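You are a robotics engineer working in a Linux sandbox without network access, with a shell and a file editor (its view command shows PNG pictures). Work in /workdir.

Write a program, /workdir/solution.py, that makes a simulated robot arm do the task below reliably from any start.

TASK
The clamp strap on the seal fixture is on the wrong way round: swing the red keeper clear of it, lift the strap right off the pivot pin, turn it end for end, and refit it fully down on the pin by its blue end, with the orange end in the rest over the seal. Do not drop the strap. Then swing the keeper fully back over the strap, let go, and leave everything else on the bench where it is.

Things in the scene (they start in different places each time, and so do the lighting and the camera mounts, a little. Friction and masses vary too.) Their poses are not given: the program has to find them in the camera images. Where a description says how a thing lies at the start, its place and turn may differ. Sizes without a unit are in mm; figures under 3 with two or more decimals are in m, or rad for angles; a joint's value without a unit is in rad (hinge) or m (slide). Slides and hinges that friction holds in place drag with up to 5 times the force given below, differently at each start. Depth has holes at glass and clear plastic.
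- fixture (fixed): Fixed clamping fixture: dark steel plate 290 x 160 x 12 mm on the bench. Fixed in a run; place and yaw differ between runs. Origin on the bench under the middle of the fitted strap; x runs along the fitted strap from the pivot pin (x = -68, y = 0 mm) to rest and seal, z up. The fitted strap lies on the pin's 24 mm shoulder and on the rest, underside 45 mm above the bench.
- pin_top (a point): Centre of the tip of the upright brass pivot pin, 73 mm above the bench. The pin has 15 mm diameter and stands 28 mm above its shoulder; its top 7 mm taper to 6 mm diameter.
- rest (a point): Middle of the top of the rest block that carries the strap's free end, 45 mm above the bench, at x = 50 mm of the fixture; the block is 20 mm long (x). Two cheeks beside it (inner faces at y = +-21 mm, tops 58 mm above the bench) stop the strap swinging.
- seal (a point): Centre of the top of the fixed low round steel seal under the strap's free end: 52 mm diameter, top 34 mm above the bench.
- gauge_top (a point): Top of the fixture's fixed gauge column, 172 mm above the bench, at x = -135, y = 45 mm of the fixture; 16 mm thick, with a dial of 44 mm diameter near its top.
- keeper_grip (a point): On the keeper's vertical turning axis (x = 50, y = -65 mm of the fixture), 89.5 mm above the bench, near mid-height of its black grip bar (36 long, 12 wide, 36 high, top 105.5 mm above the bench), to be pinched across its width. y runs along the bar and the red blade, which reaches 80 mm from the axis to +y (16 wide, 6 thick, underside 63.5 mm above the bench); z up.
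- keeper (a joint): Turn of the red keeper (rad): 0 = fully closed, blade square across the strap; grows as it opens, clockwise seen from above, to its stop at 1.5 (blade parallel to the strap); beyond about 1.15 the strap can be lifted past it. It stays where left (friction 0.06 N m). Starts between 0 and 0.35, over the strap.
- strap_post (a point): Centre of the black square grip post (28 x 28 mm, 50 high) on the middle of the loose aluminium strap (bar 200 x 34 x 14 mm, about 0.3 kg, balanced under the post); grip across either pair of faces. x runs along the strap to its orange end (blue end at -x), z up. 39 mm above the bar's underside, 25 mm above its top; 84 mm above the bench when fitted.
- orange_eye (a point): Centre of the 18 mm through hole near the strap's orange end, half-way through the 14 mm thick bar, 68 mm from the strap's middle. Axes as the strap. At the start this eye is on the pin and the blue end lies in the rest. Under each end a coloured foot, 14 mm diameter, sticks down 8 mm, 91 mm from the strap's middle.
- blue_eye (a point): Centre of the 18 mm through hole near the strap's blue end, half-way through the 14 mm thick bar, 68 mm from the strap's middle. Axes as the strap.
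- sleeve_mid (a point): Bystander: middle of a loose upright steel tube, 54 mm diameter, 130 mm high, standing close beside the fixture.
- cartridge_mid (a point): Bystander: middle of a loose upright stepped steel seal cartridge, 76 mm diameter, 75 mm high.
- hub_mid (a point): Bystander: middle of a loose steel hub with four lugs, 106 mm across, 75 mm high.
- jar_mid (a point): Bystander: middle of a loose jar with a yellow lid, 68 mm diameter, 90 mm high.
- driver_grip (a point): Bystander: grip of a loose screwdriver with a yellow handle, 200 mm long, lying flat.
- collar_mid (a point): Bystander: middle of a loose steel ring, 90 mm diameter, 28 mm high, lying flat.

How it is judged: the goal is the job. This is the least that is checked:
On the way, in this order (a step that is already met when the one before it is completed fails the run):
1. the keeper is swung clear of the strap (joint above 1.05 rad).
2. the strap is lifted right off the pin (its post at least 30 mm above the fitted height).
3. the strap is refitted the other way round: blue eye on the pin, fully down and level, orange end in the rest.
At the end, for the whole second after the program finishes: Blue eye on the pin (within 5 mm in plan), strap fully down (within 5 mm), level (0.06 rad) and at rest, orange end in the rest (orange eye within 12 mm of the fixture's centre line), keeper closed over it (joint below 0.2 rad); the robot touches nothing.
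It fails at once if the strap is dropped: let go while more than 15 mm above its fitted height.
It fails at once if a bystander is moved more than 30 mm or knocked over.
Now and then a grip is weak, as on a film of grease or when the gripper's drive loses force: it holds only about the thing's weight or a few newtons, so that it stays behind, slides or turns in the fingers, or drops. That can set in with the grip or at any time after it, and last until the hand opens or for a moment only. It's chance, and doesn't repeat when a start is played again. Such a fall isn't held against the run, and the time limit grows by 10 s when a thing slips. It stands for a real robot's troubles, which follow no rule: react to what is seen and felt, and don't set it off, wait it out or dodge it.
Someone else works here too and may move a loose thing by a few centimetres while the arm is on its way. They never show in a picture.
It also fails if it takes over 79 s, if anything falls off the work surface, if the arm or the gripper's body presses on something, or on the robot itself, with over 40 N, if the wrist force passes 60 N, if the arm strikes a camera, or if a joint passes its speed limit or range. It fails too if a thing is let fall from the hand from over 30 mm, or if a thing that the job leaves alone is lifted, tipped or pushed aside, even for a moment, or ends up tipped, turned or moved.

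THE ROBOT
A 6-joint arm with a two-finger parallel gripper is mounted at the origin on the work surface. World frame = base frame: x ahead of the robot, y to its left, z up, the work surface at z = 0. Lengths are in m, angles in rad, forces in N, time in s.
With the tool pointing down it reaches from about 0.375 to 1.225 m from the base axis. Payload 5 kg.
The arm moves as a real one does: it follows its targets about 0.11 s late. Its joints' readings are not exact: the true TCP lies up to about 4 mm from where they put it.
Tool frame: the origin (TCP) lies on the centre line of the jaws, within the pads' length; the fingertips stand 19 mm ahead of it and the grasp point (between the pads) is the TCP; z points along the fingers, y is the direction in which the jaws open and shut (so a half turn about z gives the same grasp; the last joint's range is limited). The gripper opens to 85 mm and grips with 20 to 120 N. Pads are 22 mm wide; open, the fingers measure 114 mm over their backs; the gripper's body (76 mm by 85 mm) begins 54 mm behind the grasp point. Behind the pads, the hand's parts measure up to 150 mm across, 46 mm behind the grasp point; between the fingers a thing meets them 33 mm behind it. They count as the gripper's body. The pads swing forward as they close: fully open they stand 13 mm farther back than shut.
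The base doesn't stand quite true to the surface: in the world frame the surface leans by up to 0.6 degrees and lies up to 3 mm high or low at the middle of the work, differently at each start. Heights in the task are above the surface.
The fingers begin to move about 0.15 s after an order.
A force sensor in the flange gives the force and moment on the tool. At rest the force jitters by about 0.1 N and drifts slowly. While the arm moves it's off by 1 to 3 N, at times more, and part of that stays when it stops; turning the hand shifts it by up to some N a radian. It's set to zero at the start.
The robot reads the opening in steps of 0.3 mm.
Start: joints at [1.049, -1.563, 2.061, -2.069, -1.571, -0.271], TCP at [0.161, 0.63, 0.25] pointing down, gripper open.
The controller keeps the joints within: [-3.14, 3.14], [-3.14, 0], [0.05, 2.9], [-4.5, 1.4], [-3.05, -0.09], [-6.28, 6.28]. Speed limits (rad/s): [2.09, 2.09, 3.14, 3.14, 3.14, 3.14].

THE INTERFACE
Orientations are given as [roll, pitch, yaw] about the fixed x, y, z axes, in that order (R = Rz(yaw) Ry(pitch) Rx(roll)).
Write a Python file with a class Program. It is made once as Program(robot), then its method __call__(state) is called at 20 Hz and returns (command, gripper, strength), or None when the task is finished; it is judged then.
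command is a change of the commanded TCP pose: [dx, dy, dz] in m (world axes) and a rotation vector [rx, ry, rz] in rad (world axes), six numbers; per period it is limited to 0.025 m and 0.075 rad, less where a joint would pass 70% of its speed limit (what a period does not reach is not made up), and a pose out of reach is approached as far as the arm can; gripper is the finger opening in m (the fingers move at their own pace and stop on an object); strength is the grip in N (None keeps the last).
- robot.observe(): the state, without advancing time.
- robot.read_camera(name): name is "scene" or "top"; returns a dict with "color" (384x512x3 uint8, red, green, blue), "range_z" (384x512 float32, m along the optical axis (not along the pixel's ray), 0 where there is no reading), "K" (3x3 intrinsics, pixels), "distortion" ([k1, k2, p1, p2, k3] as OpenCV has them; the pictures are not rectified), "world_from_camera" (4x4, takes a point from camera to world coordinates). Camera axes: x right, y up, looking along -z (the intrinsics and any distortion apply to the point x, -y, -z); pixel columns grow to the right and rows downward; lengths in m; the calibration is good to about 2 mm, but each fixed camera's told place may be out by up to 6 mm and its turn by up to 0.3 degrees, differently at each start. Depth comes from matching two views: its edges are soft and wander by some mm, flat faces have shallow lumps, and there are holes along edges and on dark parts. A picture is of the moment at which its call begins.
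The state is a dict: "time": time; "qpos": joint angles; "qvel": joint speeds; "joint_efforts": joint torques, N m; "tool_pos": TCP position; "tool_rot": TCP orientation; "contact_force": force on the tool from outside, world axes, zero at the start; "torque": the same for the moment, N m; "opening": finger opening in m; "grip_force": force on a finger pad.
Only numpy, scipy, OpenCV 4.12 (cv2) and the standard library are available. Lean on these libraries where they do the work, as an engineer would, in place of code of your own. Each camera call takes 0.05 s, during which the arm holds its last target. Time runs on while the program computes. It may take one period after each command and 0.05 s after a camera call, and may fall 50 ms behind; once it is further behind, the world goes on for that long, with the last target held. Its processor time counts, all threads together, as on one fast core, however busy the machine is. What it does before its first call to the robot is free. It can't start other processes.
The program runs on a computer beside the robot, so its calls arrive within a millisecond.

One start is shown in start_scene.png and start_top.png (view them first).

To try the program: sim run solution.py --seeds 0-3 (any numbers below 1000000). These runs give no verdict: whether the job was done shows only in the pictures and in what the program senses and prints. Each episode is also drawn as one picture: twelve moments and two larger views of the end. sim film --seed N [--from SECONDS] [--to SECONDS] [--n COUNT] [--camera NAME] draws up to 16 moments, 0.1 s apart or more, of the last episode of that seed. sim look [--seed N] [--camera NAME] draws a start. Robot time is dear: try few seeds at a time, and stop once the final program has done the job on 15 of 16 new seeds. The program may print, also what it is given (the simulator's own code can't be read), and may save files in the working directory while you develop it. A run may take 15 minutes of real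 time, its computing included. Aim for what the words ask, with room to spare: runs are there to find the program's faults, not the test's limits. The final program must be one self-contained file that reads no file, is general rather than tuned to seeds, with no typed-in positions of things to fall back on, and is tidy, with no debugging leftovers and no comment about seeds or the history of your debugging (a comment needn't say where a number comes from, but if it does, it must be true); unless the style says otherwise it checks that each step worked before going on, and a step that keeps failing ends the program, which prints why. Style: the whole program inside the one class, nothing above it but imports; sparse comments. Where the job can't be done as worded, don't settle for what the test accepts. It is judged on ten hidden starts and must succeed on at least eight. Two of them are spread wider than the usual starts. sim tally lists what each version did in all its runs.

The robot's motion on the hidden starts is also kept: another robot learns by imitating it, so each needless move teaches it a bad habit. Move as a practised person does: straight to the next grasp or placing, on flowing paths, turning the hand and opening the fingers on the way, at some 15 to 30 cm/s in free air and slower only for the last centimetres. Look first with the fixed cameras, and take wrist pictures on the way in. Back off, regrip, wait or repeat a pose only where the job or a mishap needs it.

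View /workdir/start_scene.png

View /workdir/start_top.png

```bash
cd /workdir; ls -la; sim --help; sim run --help; nproc; python3 -c "import matplotlib; print(matplotlib.__version__)"
```

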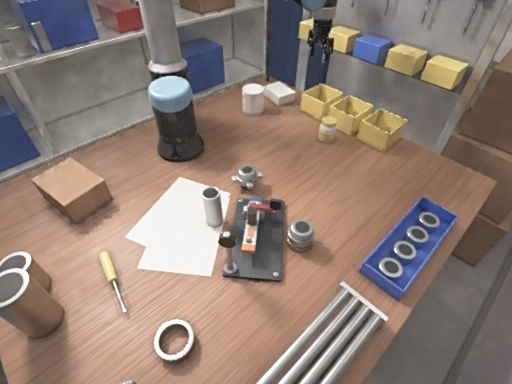

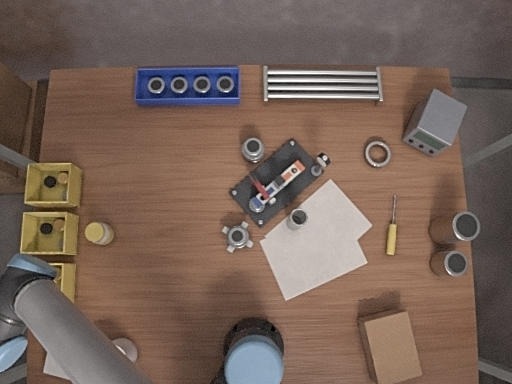

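```text
total 592
drwxr-xr-x  3 agent agent   4096 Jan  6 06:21 .
drwxr-xr-x 23 root  root    4096 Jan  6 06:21 ..
drwxr-xr-x  2 agent agent   4096 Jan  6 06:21 pics
-rw-r--r--  1 agent agent 288254 Jan  1  1970 start_scene.png
-rw-r--r--  1 agent agent 302703 Jan  1  1970 start_top.png
usage: sim [-h] {run,look,film,tally} ...

positional arguments:
  {run,look,film,tally}

options:
  -h, --help            show this help message and exit
usage: sim run [-h] [--seeds SEEDS] [--film] program

positional arguments:
  program

options:
  -h, --help     show this help message and exit
  --seeds SEEDS
  --film
4
Traceback (most recent call last):
  File "<string>", line 1, in <module>
    import matplotlib; print(matplotlib.__version__)
    ^^^^^^^^^^^^^^^^^
ModuleNotFoundError: No module named 'matplotlib'
```

```bash
cd /workdir; mkdir -p data; cat > probe.py <<'E'
import numpy as np, pickle, os, time
class Program:
    def __init__(s, robot): s.r=robot
    def __call__(s, st):
        d={'st':st}
        for n in ('top','scene'):
            d[n]=[s.r.read_camera(n) for _ in range(3)]
        k=len(os.listdir('data'))
        pickle.dump(d,open(f'data/p{k:02d}.pkl','wb'))
        print(k, st)
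        return None
E
time sim run probe.py --seeds 0-0; ls data pics; sim look --help; sim film --help; python3 -c "import cv2,scipy,numpy;print(cv2.__version__,scipy.__version__,numpy.__version__)"
```

```text
seed 0: ran (1.6 s)
  peaks (forces smoothed over 0.04 s; joint_speed as a share of its limit): {'wrist_N': 0.04, 'joint_speed': 0.0}
  printed:
    0 {'time': 0.0, 'qpos': array([ 1.04899448, -1.56330288,  2.06121047, -2.06879787, -1.57080055,
           -0.27101418]), 'qvel': array([ 4.45271601e-04, -2.28464382e-04, -7.77707852e-04, -4.61393187e-04,
           -6.14043492e-04,  1.91885298e-05]), 'joint_efforts': array([ 2.62589461e-02, -4.25098436e+01, -4.13506418e+01, -4.12386765e+00,
           -1.45473803e-02,  2.17372253e-03]), 'tool_pos': array([0.16132647, 0.62967359, 0.25034119]), 'tool_rot': array([ 3.14156343e+00, -8.93905320e-05,  1.32000866e+00]), 'contact_force': array([0., 0., 0.]), 'torque': array([-3.11766288e-05, -4.38665128e-04,  2.65353098e-04]), 'grip_force': 0.0, 'opening': 0.085408}
1 run
data:
p00.pkl

pics:
usage: sim look [-h] [--seed SEED] [--camera CAMERA]

options:
  -h, --help       show this help message and exit
  --seed SEED
  --camera CAMERA
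usage: sim film [-h] [--seed SEED] [--from START] [--to STOP] [--n N]
                [--camera CAMERA]

options:
  -h, --help       show this help message and exit
  --seed SEED
  --from START
  --to STOP
  --n N
  --camera CAMERA
4.12.0 1.16.1 2.3.5

real	0m11.862s
user	0m0.063s
sys	0m0.021s
```

```bash
cd /workdir; sed -i 's/print(k, st)/print(k)/' probe.py; time sim run probe.py --seeds 1-11 | grep -v peaks | tr '\n' ' '; ls data pics
cat > v.py <<'E'
import pickle,numpy as np,cv2
np.set_printoptions(precision=4,suppress=True)
for k in range(2):
    d=pickle.load(open(f'data/p{k:02d}.pkl','rb'))
    for n in ('top','scene'):
        c=d[n][0]; print(c['K'],c['distortion'],c['world_from_camera'])
        print(np.std(d[n][0]['color'].astype(float)-d[n][1]['color']), np.median(abs(d[n][0]['range_z']-d[n][1]['range_z'])))
for n in ('top','scene'):
    ims=[pickle.load(open(f'data/p{k:02d}.pkl','rb'))[n][0]['color'][...,::-1] for k in range(12)]
    cv2.imwrite(f'all_{n}.png',np.vstack([np.hstack(ims[i*4:i*4+4]) for i in range(3)]))
E
python3 v.py
```

```text
seed 1: ran (1.6 s)   printed:     2 seed 2: ran (1.6 s)   printed:     3 seed 3: ran (1.6 s)   printed:     1 seed 4: ran (1.6 s)   printed:     4 seed 5: ran (1.6 s)   printed:     6 seed 6: ran (1.6 s)   printed:     8 seed 7: ran (1.6 s)   printed:     5 seed 8: ran (1.6 s)   printed:     7 seed 9: ran (1.6 s)   printed:     11 seed 10: ran (1.6 s)   printed:     10 seed 11: ran (1.6 s)   printed:     9 11 run data:
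p00.pkl
p01.pkl
p02.pkl
p03.pkl
p04.pkl
p05.pkl
p06.pkl
p07.pkl
p08.pkl
p09.pkl
p10.pkl
p11.pkl

pics:
[[388.0532   0.     256.9768]
 [  0.     388.0532 191.6083]
 [  0.       0.       1.    ]] [-0.1246  0.      0.      0.      0.    ] [[-0.0262  0.9793 -0.2007  0.2517]
 [-0.9996 -0.0272 -0.0023 -0.0155]
 [-0.0077  0.2006  0.9797  1.2432]
 [ 0.      0.      0.      1.    ]]
4.392829868912155 0.0033563375
[[298.1899   0.     257.2047]
 [  0.     298.1899 188.6876]
 [  0.       0.       1.    ]] [-0.0323  0.      0.      0.      0.    ] [[ 0.7265 -0.4907  0.481   0.9162]
 [ 0.6871  0.5133 -0.5142 -0.4766]
 [ 0.0053  0.7041  0.7101  0.7793]
 [ 0.      0.      0.      1.    ]]
2.182674099168632 0.0027400553
[[388.0532   0.     256.9768]
 [  0.     388.0532 191.6083]
 [  0.       0.       1.    ]] [-0.1246  0.      0.      0.      0.    ] [[ 0.0232  0.9826 -0.1842  0.2459]
 [-0.9997  0.0211 -0.013  -0.0015]
 [-0.0089  0.1845  0.9828  1.2633]
 [ 0.      0.      0.      1.    ]]
4.650151731835454 0.0033464432
[[298.1899   0.     257.2047]
 [  0.     298.1899 188.6876]
 [  0.       0.       1.    ]] [-0.0323  0.      0.      0.      0.    ] [[ 0.7226 -0.4953  0.4822  0.927 ]
 [ 0.6912  0.513  -0.509  -0.4838]
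 [ 0.0048  0.7011  0.7131  0.7672]
 [ 0.      0.      0.      1.    ]]
2.0779510337816864 0.002792716

real	0m48.993s
user	0m0.083s
sys	0m0.048s
```

View /workdir/all_top.png

View /workdir/all_scene.png

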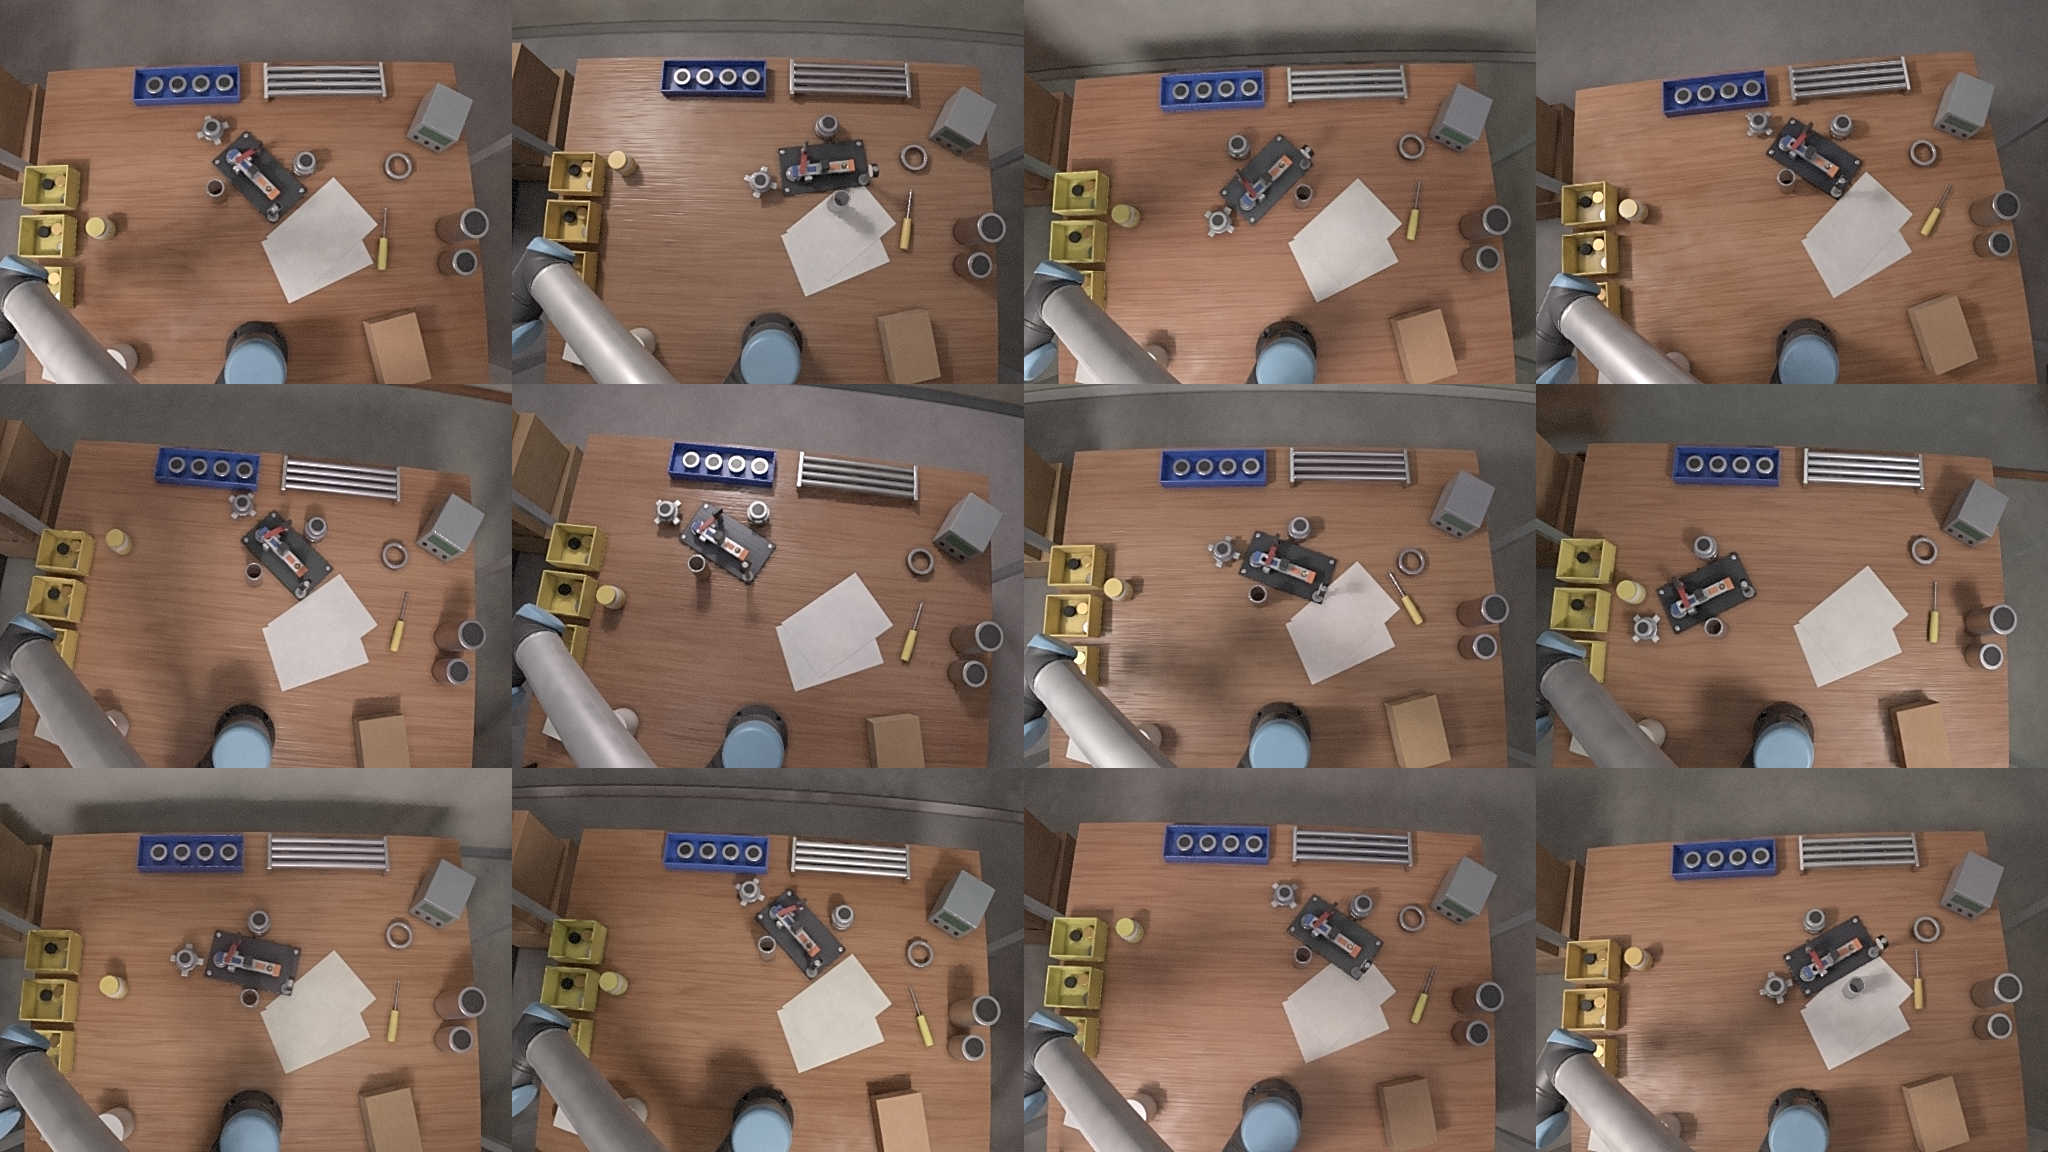

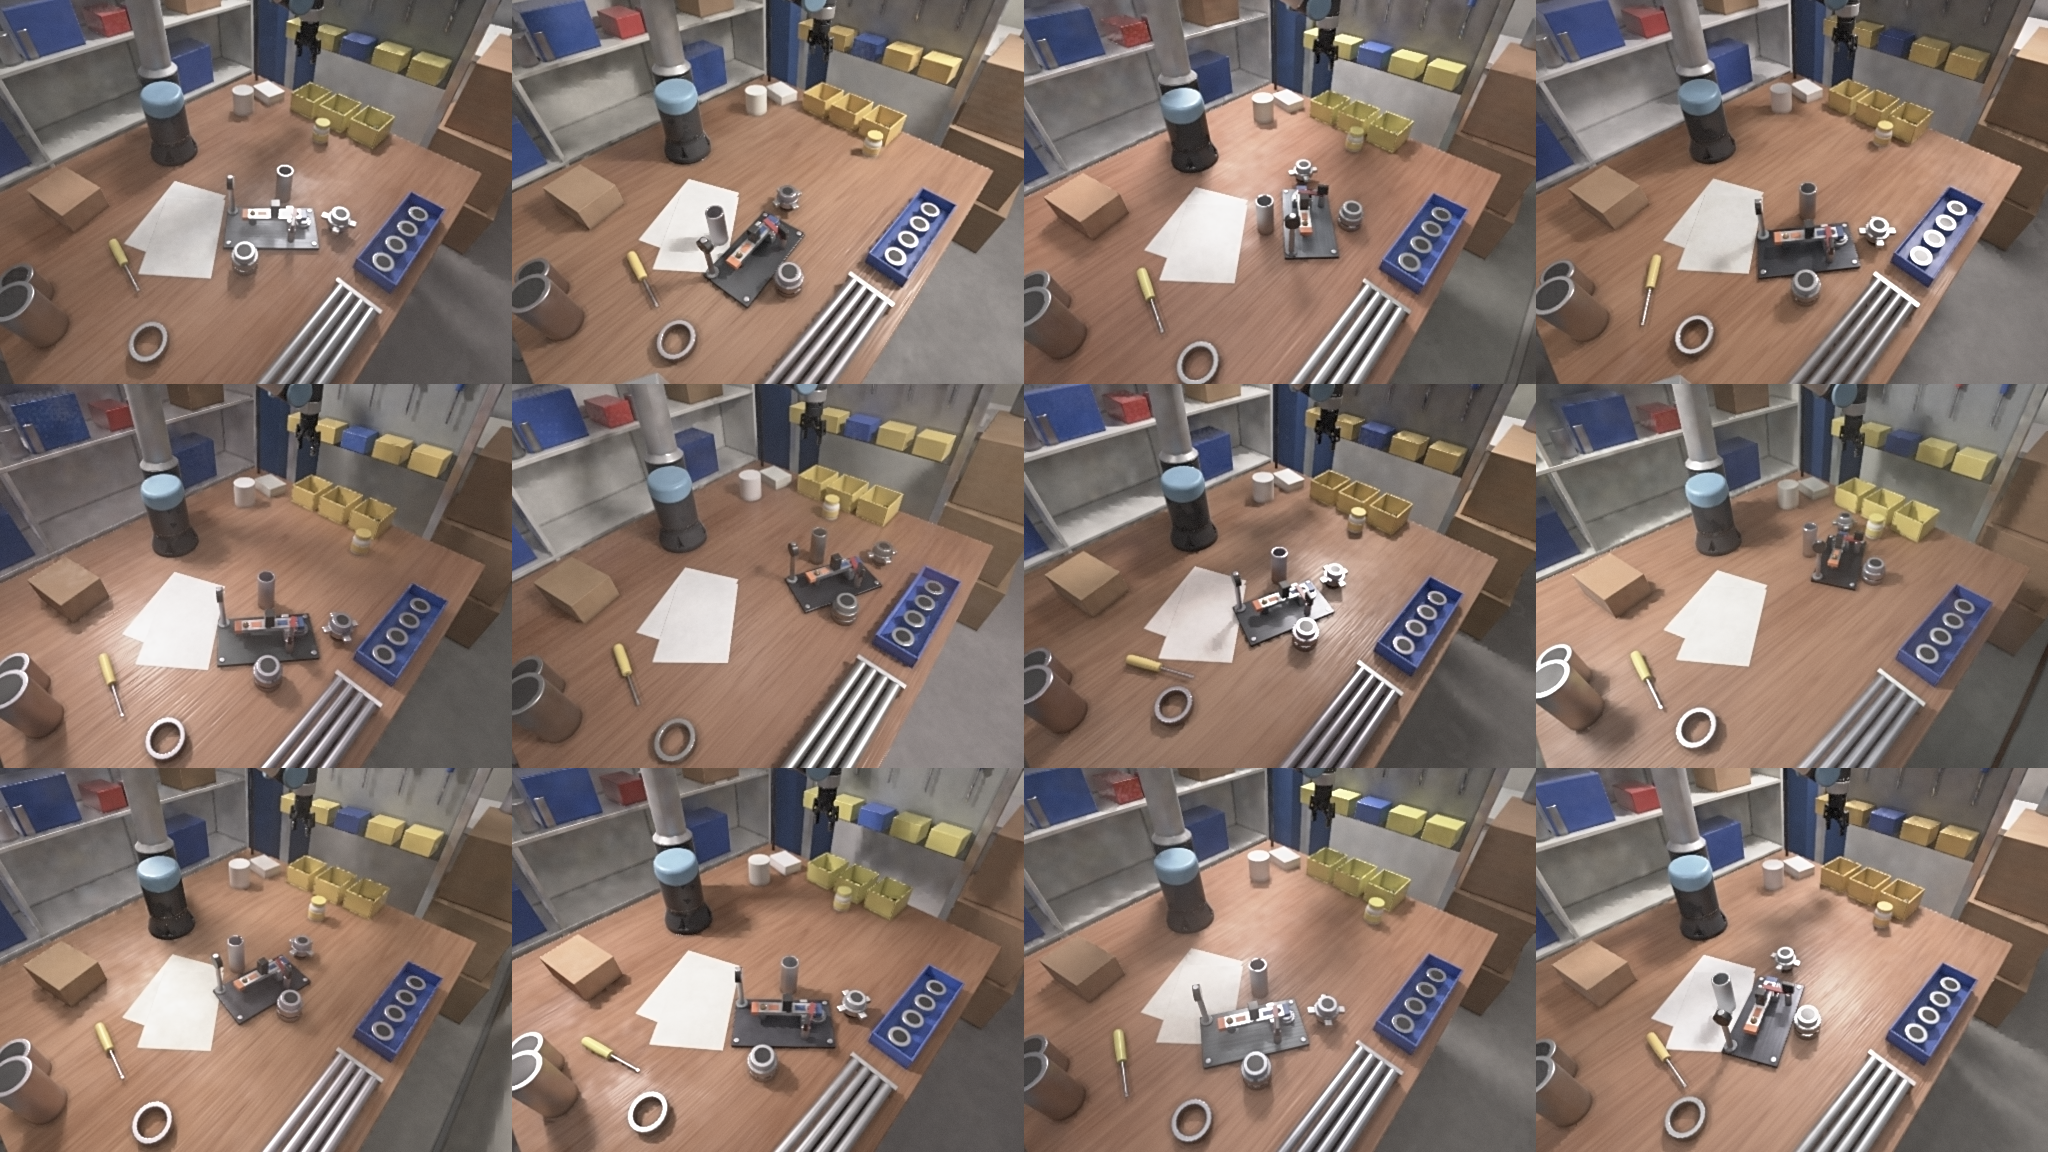

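```bash
cd /workdir; cat > v2.py <<'E'
import pickle,numpy as np,cv2
def cloud(c):
    v,u=np.mgrid[:384,:512]
    n=cv2.undistortPoints(np.stack([u,v],-1).reshape(-1,1,2).astype(float),c['K'],c['distortion']).reshape(384,512,2)
    z=c['range_z']; p=np.dstack([n[...,0]*z,-n[...,1]*z,-z]); T=c['world_from_camera']
    return p@T[:3,:3].T+T[:3,3]
cs={0:(258,176),1:(314,170),2:(240,178),5:(215,160)}
ss={0:(272,215),1:(240,250),2:(285,215),5:(320,190)}
rows=[]
for k in cs:
    d=pickle.load(open(f'data/p{k:02d}.pkl','rb'));r=[]
    for n,(x,y) in (('top',cs[k]),('scene',ss[k])):
        c=d[n][0];P=cloud(c)
        h=cv2.applyColorMap(np.clip((P[...,2]+.01)/.14*255,0,255).astype(np.uint8),cv2.COLORMAP_TURBO);h[c['range_z']==0]=0
        r.append(cv2.resize(c['color'][y-60:y+60,x-60:x+60,::-1],None,fx=4,fy=4,interpolation=cv2.INTER_CUBIC))
        r.append(cv2.resize(h[y-60:y+60,x-60:x+60],None,fx=4,fy=4,interpolation=cv2.INTER_NEAREST))
    rows.append(np.hstack(r))
cv2.imwrite('z.png',np.vstack(rows))
E
python3 v2.py
```

View /workdir/z.png

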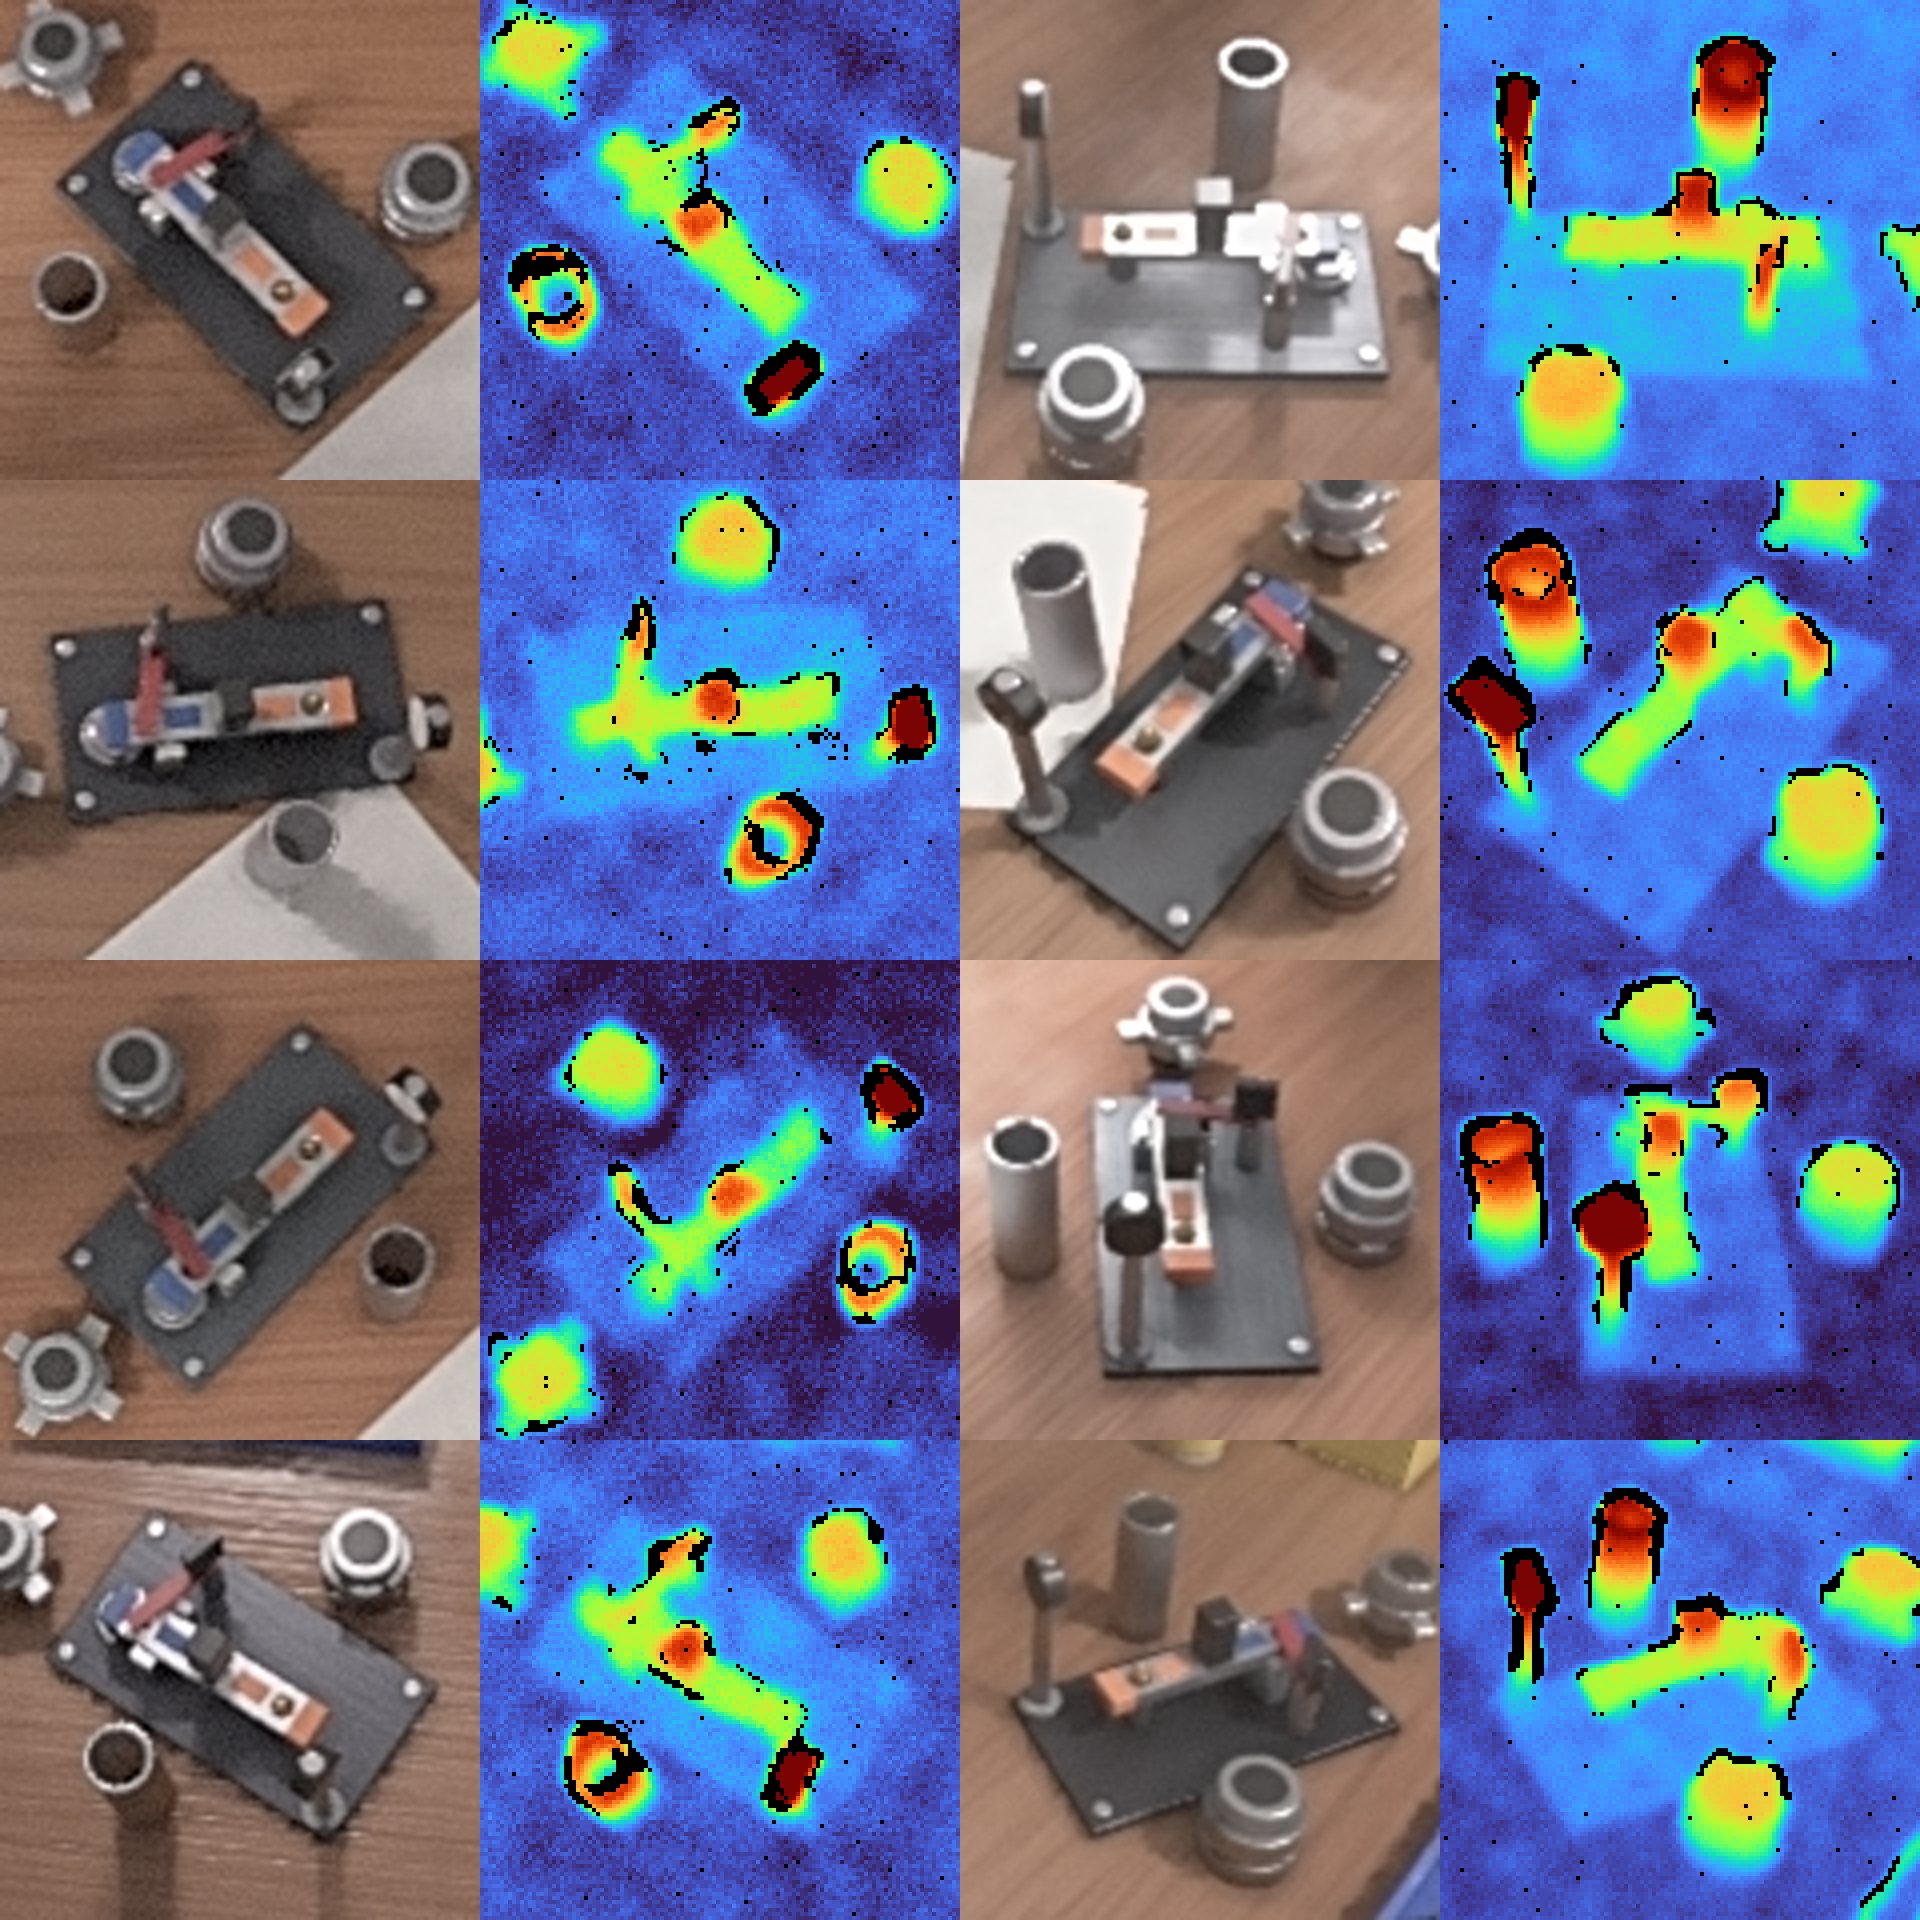

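```bash
cd /workdir; cat > lib.py <<'E'
import pickle,numpy as np,cv2,time
from scipy.spatial.transform import Rotation as Rot
np.set_printoptions(precision=4,suppress=True,linewidth=160)
def load(k): return pickle.load(open(f'data/p{k:02d}.pkl','rb'))
def cloud(c):
    v,u=np.mgrid[:384,:512]
    n=cv2.undistortPoints(np.stack([u,v],-1).reshape(-1,1,2).astype(float),c['K'],c['distortion']).reshape(384,512,2)
    z=c['range_z']; p=np.dstack([n[...,0]*z,-n[...,1]*z,-z]); T=c['world_from_camera']
    return p@T[:3,:3].T+T[:3,3]
def proj(c,P):
    T=c['world_from_camera'];p=(P.reshape(-1,3)-T[:3,3])@T[:3,:3]*[1,-1,-1]
    n=p[:,:2]/p[:,2:];n=n*(1+c['distortion'][0]*(n**2).sum(1,keepdims=True))
    return (n*[c['K'][0,0],c['K'][1,1]]+c['K'][:2,2]).reshape(P.shape[:-1]+(2,))
def plane(P):
    P=P[(abs(P[:,2])<.025)&(P[:,0]>.25)&(P[:,0]<.9)&(abs(P[:,1])<.5)][::5]
    A=np.c_[P[:,:2],np.ones(len(P))];k=np.ones(len(P),bool)
    for t in (.01,.006,.005,.005):
        w=np.linalg.lstsq(A[k],P[k,2],rcond=None)[0];k=abs(A@w-P[:,2])<t
    return w
def coarse(c):
    P=cloud(c)[c['range_z']>0];w=plane(P);h=P[:,2]-P[:,:2]@w[:2]-w[2]
    g=.005;ij=((P[:,:2]-[.1,-.7])/g).astype(int);k=(ij>=0).all(1)&(ij<[200,280]).all(1)
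    f=ij[k,0]*280+ij[k,1];n=np.bincount(f,minlength=56000).reshape(200,280).astype('f4');s=np.bincount(f,np.clip(h[k],0,.11),56000).reshape(200,280).astype('f4')
    H=cv2.GaussianBlur(s,(0,0),.8)/(cv2.GaussianBlur(n,(0,0),.8)+1e-3)
    X,Y=(np.mgrid[-33:34,-33:34]*g);best=[]
    for a in np.arange(72)*np.pi/36:
        x=X*np.cos(a)+Y*np.sin(a);y=-X*np.sin(a)+Y*np.cos(a);T=np.zeros(X.shape,'f4')
        for cx,cy,hx,hy,z in ((0,0,.145,.08,.012),(0,0,.1,.017,.059),(.05,0,.01,.03,.058),(.055,-.03,.008,.04,.069),(.05,-.065,.007,.018,.1),(0,0,.014,.014,.109),(-.135,.045,.01,.02,.11)):
            T[(abs(x-cx)<=hx)&(abs(y-cy)<=hy)]=z
        T=cv2.GaussianBlur(T,(0,0),1);m=((abs(x)<.15)&(abs(y)<.085)).astype('f4')
        T=(T-T[m>0].mean())*m
        r=cv2.filter2D(H,-1,T/np.linalg.norm(T));
        m1=cv2.filter2D(H,-1,m);m2=cv2.filter2D(H*H,-1,m)
        r/=np.sqrt(np.maximum(m2-m1*m1/m.sum(),0)+.05)
        i,j=np.unravel_index(r.argmax(),r.shape);best.append((r[i,j],.1+(i+.5)*g,-.7+(j+.5)*g,a))
    best.sort(reverse=True);b=best[0]
    sec=[q[0] for q in best if abs((q[3]-b[3]+np.pi)%(2*np.pi)-np.pi)>.5][0]
    return np.array(b[1:]),w,b[0],sec
def rect(c,pose,w,z,s=.001,hx=.17,hy=.16):
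    y,x=np.mgrid[hy:-hy:-s,-hx:hx:s];a=pose[2]
    X=pose[0]+x*np.cos(a)-y*np.sin(a);Y=pose[1]+x*np.sin(a)+y*np.cos(a)
    uv=proj(c,np.dstack([X,Y,z+X*w[0]+Y*w[1]+w[2]])).astype('f4')
    return cv2.remap(c['color'],uv[...,0],uv[...,1],cv2.INTER_CUBIC)
E
cat > v3.py <<'E'
from lib import *
ims=[]
for k in range(12):
    d=load(k);t=time.time();p,w,s,s2=coarse(d['top'][0]);print(k,p,w,s,s2,time.time()-t, plane(cloud(d['scene'][0]).reshape(-1,3)))
    ims.append(rect(d['top'][0],p,w,.012,s=.00075)[...,::-1])
cv2.imwrite('z.png',np.vstack([np.hstack(ims[i*4:i*4+4]) for i in range(3)]))
E
python3 v3.py
```

View /workdir/z.png

```text
0 [ 0.5575 -0.0025  0.6981] [-0.0005  0.0062  0.0013] 0.87418014 0.60785055 1.6228358745574951 [-0.0061  0.01    0.0147]
1 [ 0.5575 -0.1575  1.7453] [ 0.0113 -0.001   0.0005] 0.86444426 0.59418684 1.640939712524414 [ 0.0108  0.0015 -0.0058]
2 [0.5375 0.0525 2.3562] [-0.0099  0.0042 -0.    ] 0.88518095 0.58963835 1.5464560985565186 [-0.0095  0.0036  0.0022]
3 [ 0.6225 -0.0825  0.8727] [0.0053 0.0058 0.0003] 0.86435884 0.59415495 1.4809229373931885 [ 0.0013  0.014  -0.0022]
4 [ 0.5925 -0.0675  0.8727] [-0.0077 -0.0029  0.0085] 0.8773192 0.5861406 1.3743014335632324 [-0.0091  0.0005  0.0089]
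5 [0.5975 0.1925 1.1345] [ 0.0088  0.0072 -0.0027] 0.85888606 0.59190917 1.5789659023284912 [0.0001 0.0104 0.0026]
6 [ 0.5225 -0.0175  1.2217] [-0.0002  0.0077 -0.0046] 0.88800937 0.60509306 1.475682258605957 [-0.005   0.0074  0.0021]
7 [0.4225 0.2675 2.0944] [-0.0043 -0.0003  0.007 ] 0.8835627 0.5920973 1.808610200881958 [-0.0027 -0.0034 -0.0026]
8 [0.4925 0.0125 1.3963] [-0.007  -0.0037  0.0026] 0.8761514 0.5915898 1.5542404651641846 [-0.0076  0.0032  0.0111]
9 [ 0.6075 -0.0675  0.7854] [ 0.0015 -0.0048 -0.0096] 0.86626476 0.58391863 1.561445951461792 [ 0.0002 -0.0039 -0.0033]
10 [ 0.5625 -0.1825  0.9599] [-0.0089  0.0058  0.007 ] 0.88855404 0.6131679 1.421473741531372 [-0.0051  0.0065  0.0071]
11 [ 0.5075 -0.1325  2.0071] [-0.0073 -0.0048  0.0061] 0.89055884 0.587067 1.440035104751587 [-0.0066  0.0015  0.0028]
```

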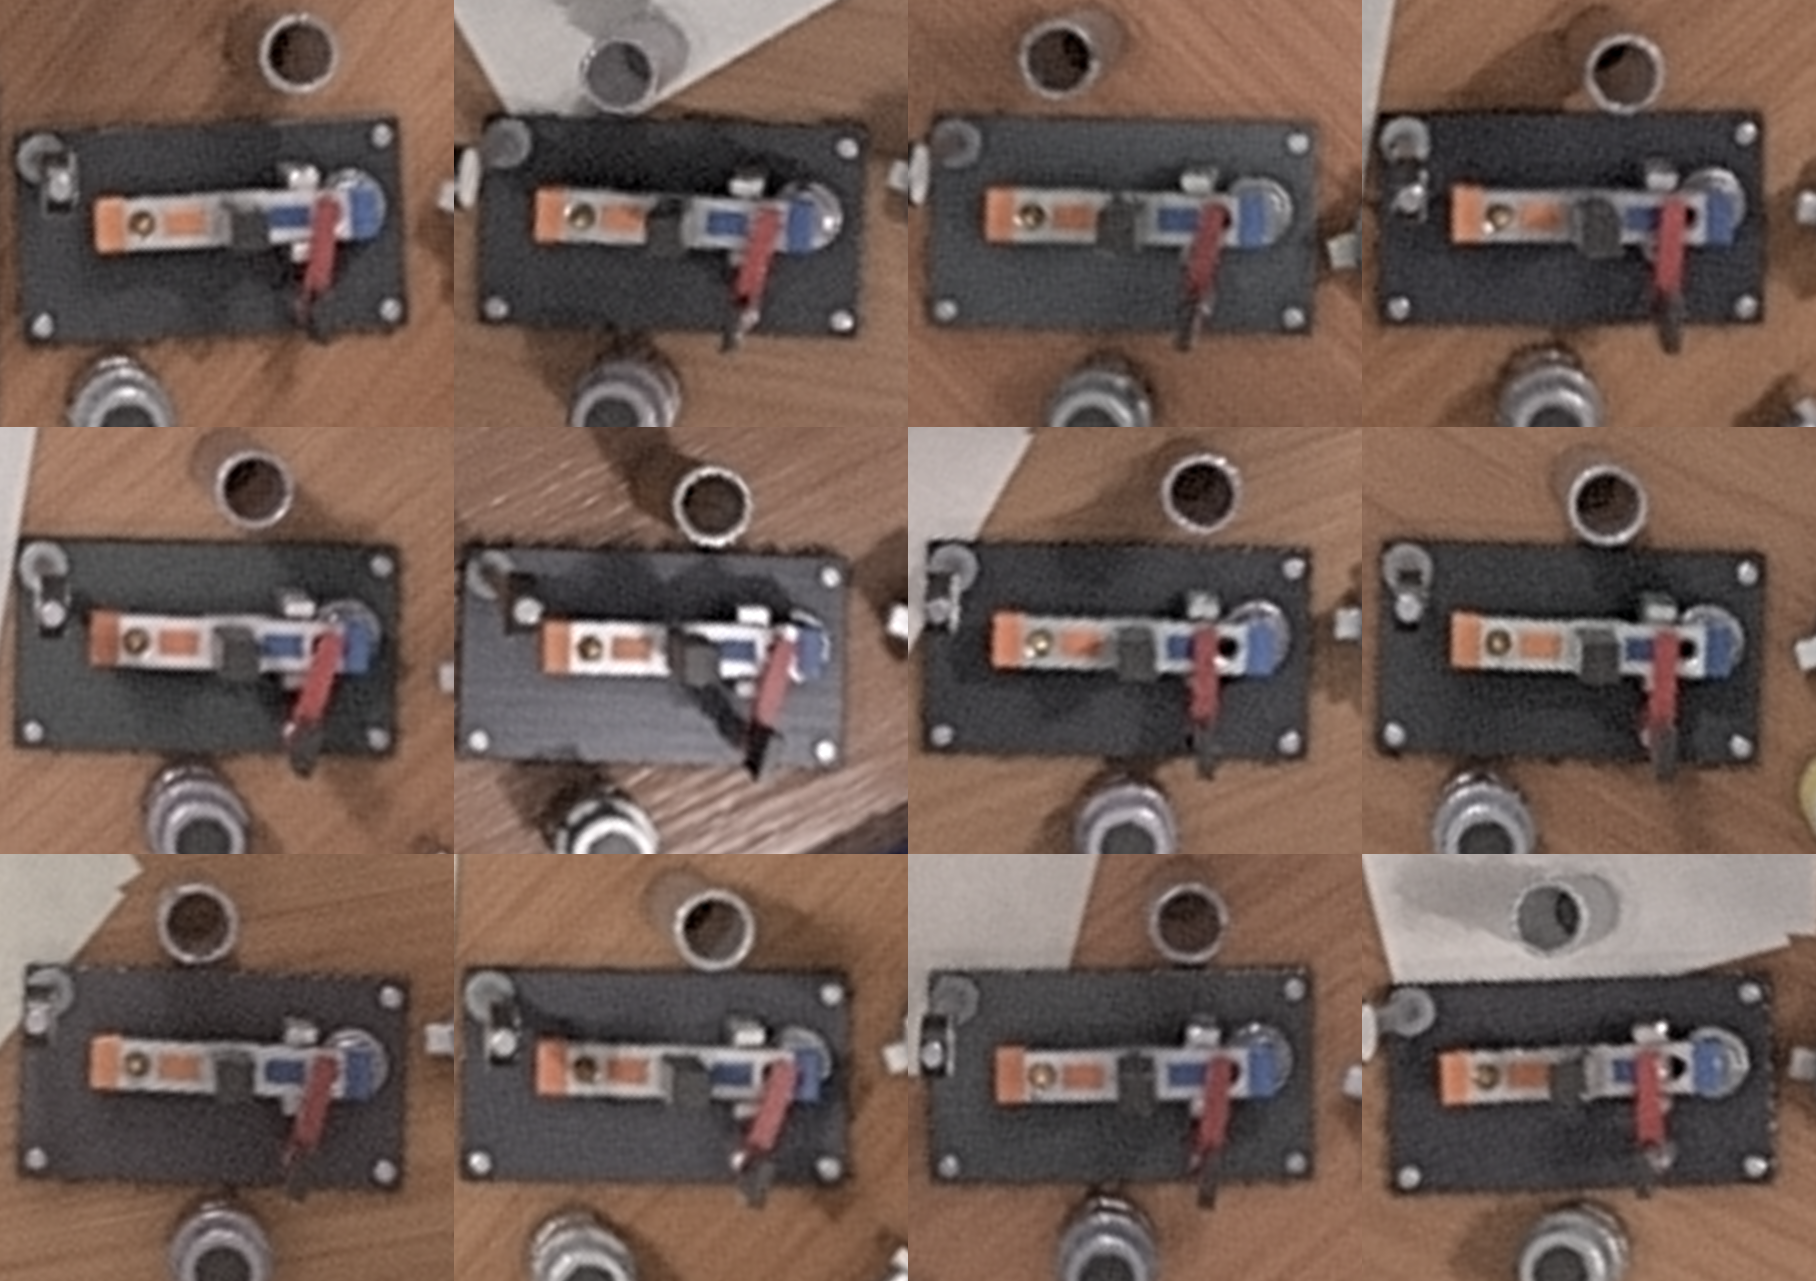

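```bash
cd /workdir; cat >> lib.py <<'E'
def R2(a): return np.array([[np.cos(a),-np.sin(a)],[np.sin(a),np.cos(a)]])
def bolts(c,pose,w,B,z=.016,r=16):
    out=[]
    for b in B:
        q=np.r_[pose[:2]+R2(pose[2])@b,pose[2]]
        im=rect(c,q,w,z,hx=.0305,hy=.0305).astype('f4')
        g=im.min(2)
        k=np.hypot(*np.mgrid[-12:13,-12:13]);T=cv2.GaussianBlur((k<7).astype('f4'),(0,0),1.5)
        m=cv2.matchTemplate(g,T,cv2.TM_CCOEFF_NORMED,mask=(k<12.5).astype('f4'))
        i,j=np.unravel_index(m[1:-1,1:-1].argmax(),np.array(m.shape)-2);i+=1;j+=1
        sub=lambda a,b,c:.5*(a-c)/(a-2*b+c)
        out.append([b[0]-.0305+(j+12+sub(*m[i,j-1:j+2]))*.001,b[1]+.0305-(i+12+sub(*m[i-1:i+2,j]))*.001,m[i,j]])
    return np.array(out)
def rigid(A,B):
    a=A-A.mean(0);b=B-B.mean(0);t=np.arctan2((a[:,0]*b[:,1]-a[:,1]*b[:,0]).sum(),(a*b).sum())
    return np.r_[B.mean(0)-R2(t)@A.mean(0),t]
E
cat > v4.py <<'E'
from lib import *
B=np.array([[.131,.066],[.131,-.066],[-.131,-.066]])+[-.012,-.012]
acc={};S=[]
for k in range(12):
    d=load(k);p0,w,s,s2=coarse(d['top'][0]);ps=[]
    for n in ('top','scene'):
        c=d[n][0];c['color']=np.mean([q['color'] for q in d[n]],0).astype('f4');w=plane(cloud(c).reshape(-1,3))
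        o=bolts(c,p0,w,B);q=rigid(B,o[:,:2]);p=np.r_[p0[:2]+R2(p0[2])@q[:2],p0[2]+q[2]];ps.append(p)
        print(k,n,p,o[:,2],np.linalg.norm(np.diff(o[:,:2],axis=0),axis=1)*1000, np.abs(B@R2(q[2]).T+q[:2]-o[:,:2]).max()*1000)
        if n=='top':
          for z in (.012,.059,.0695): acc.setdefault(z,[]).append(rect(c,p,w,z,s=.0004,hx=.18,hy=.12))
    print('   diff',(ps[1]-ps[0])*[1000,1000,57.3]);S.append(ps)
pickle.dump(S,open('poses.pkl','wb'))
ims=[]
for z in acc:
    im=np.clip(np.mean(acc[z],0)*1.3,0,255).astype('u1')[...,::-1].copy()
    for x in range(-180,181,20): cv2.line(im,(int((x+180)*2.5),0),(int((x+180)*2.5),8),(0,255,0));cv2.putText(im,str(x),(int((x+180)*2.5)-10,20),0,.35,(0,255,0))
    cv2.line(im,(450,30),(450,600),(0,255,0));cv2.line(im,(0,300),(900,300),(0,255,0))
    ims.append(im)
cv2.imwrite('z.png',np.vstack(ims))
E
python3 v4.py
```

View /workdir/z.png

```text
0 top [ 0.5562 -0.002   0.743 ] [0.9573 0.9587 0.9469] [130.1895 259.7857] 1.5676123753649573
0 scene [ 0.5488 -0.0038  0.7442] [0.9114 0.9111 0.9628] [128.9337 258.6359] 2.311572000031875
   diff [-7.4723 -1.7898  0.0712]
1 top [ 0.5543 -0.1516  1.7069] [0.9764 0.9428 0.9417] [129.2826 258.5248] 2.6872007846696357
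1 scene [ 0.5574 -0.1507  1.7094] [0.9542 0.957  0.9656] [129.266  257.8123] 2.9131728930328613
   diff [3.0896 0.9258 0.1464]
2 top [0.533  0.0522 2.3333] [0.9831 0.9735 0.9637] [129.9009 259.7187] 1.4523497678993469
2 scene [0.537  0.043  2.3332] [0.934  0.5928 0.9748] [129.8242 259.5656] 1.7646922452997926
   diff [ 4.0438 -9.124  -0.0068]
3 top [ 0.6149 -0.0775  0.8749] [0.9223 0.9514 0.9328] [129.6294 259.0077] 1.7946415250746917
3 scene [ 0.6076 -0.0742  0.8751] [0.9766 0.9629 0.9052] [129.6497 258.917 ] 1.9549789599382084
   diff [-7.37    3.2722  0.0132]
4 top [ 0.5843 -0.0657  0.8508] [0.9612 0.9584 0.9807] [128.7971 257.7074] 2.8972022991904103
4 scene [ 0.5851 -0.0633  0.855 ] [0.8727 0.9347 0.973 ] [129.3404 260.839 ] 1.554853413168522
   diff [0.8672 2.3945 0.2461]
5 top [0.5946 0.1841 1.1036] [0.9748 0.978  0.978 ] [129.9477 259.3099] 1.9005856601322924
5 scene [0.5944 0.1936 1.089 ] [0.6184 0.8856 0.9593] [142.1331 259.2093] 9.293876918622393
   diff [-0.1564  9.4443 -0.8401]
6 top [ 0.5173 -0.0168  1.1997] [0.9555 0.9518 0.971 ] [129.9095 259.8716] 1.404618287587811
6 scene [ 0.5166 -0.0183  1.2102] [0.8956 0.5487 0.9736] [130.0769 258.1642] 2.225290363127547
   diff [-0.7138 -1.5779  0.6026]
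7 top [0.4205 0.2636 2.0564] [0.9538 0.9513 0.9569] [129.4021 258.7118] 2.1624435625249294
7 scene [0.4273 0.2625 2.0588] [0.8568 0.8283 0.9311] [130.1081 256.8535] 2.922388995065417
   diff [ 6.7417 -1.032   0.1375]
8 top [0.4876 0.0151 1.3585] [0.9539 0.9668 0.9612] [130.2564 260.5826] 1.1135093171738275
8 scene [0.4912 0.015  1.3571] [0.8391 0.9607 0.9774] [129.976  258.3987] 2.320256106353363
   diff [ 3.548  -0.0773 -0.0789]
9 top [ 0.5982 -0.069   0.7668] [0.9744 0.9422 0.9556] [128.9579 261.2316] 1.6476359706764505
9 scene [ 0.598  -0.0722  0.7705] [0.958  0.9463 0.9754] [129.1319 260.118 ] 1.608762880826911
   diff [-0.1212 -3.1428  0.214 ]
10 top [ 0.5581 -0.1777  0.9672] [0.9651 0.9703 0.9481] [129.7687 258.8644] 2.245051149369237
10 scene [ 0.5624 -0.1736  0.9717] [0.9552 0.9615 0.9725] [129.8346 258.9937] 1.9396673900472228
   diff [4.3548 4.1447 0.2582]
11 top [ 0.5047 -0.1281  2.0373] [0.9702 0.9408 0.9607] [129.4663 258.8764] 2.1451281045981596
11 scene [ 0.4949 -0.1262  2.0408] [0.9829 0.8791 0.9844] [129.5487 260.8664] 1.4334095418027937
   diff [-9.8231  1.8325  0.2022]
```

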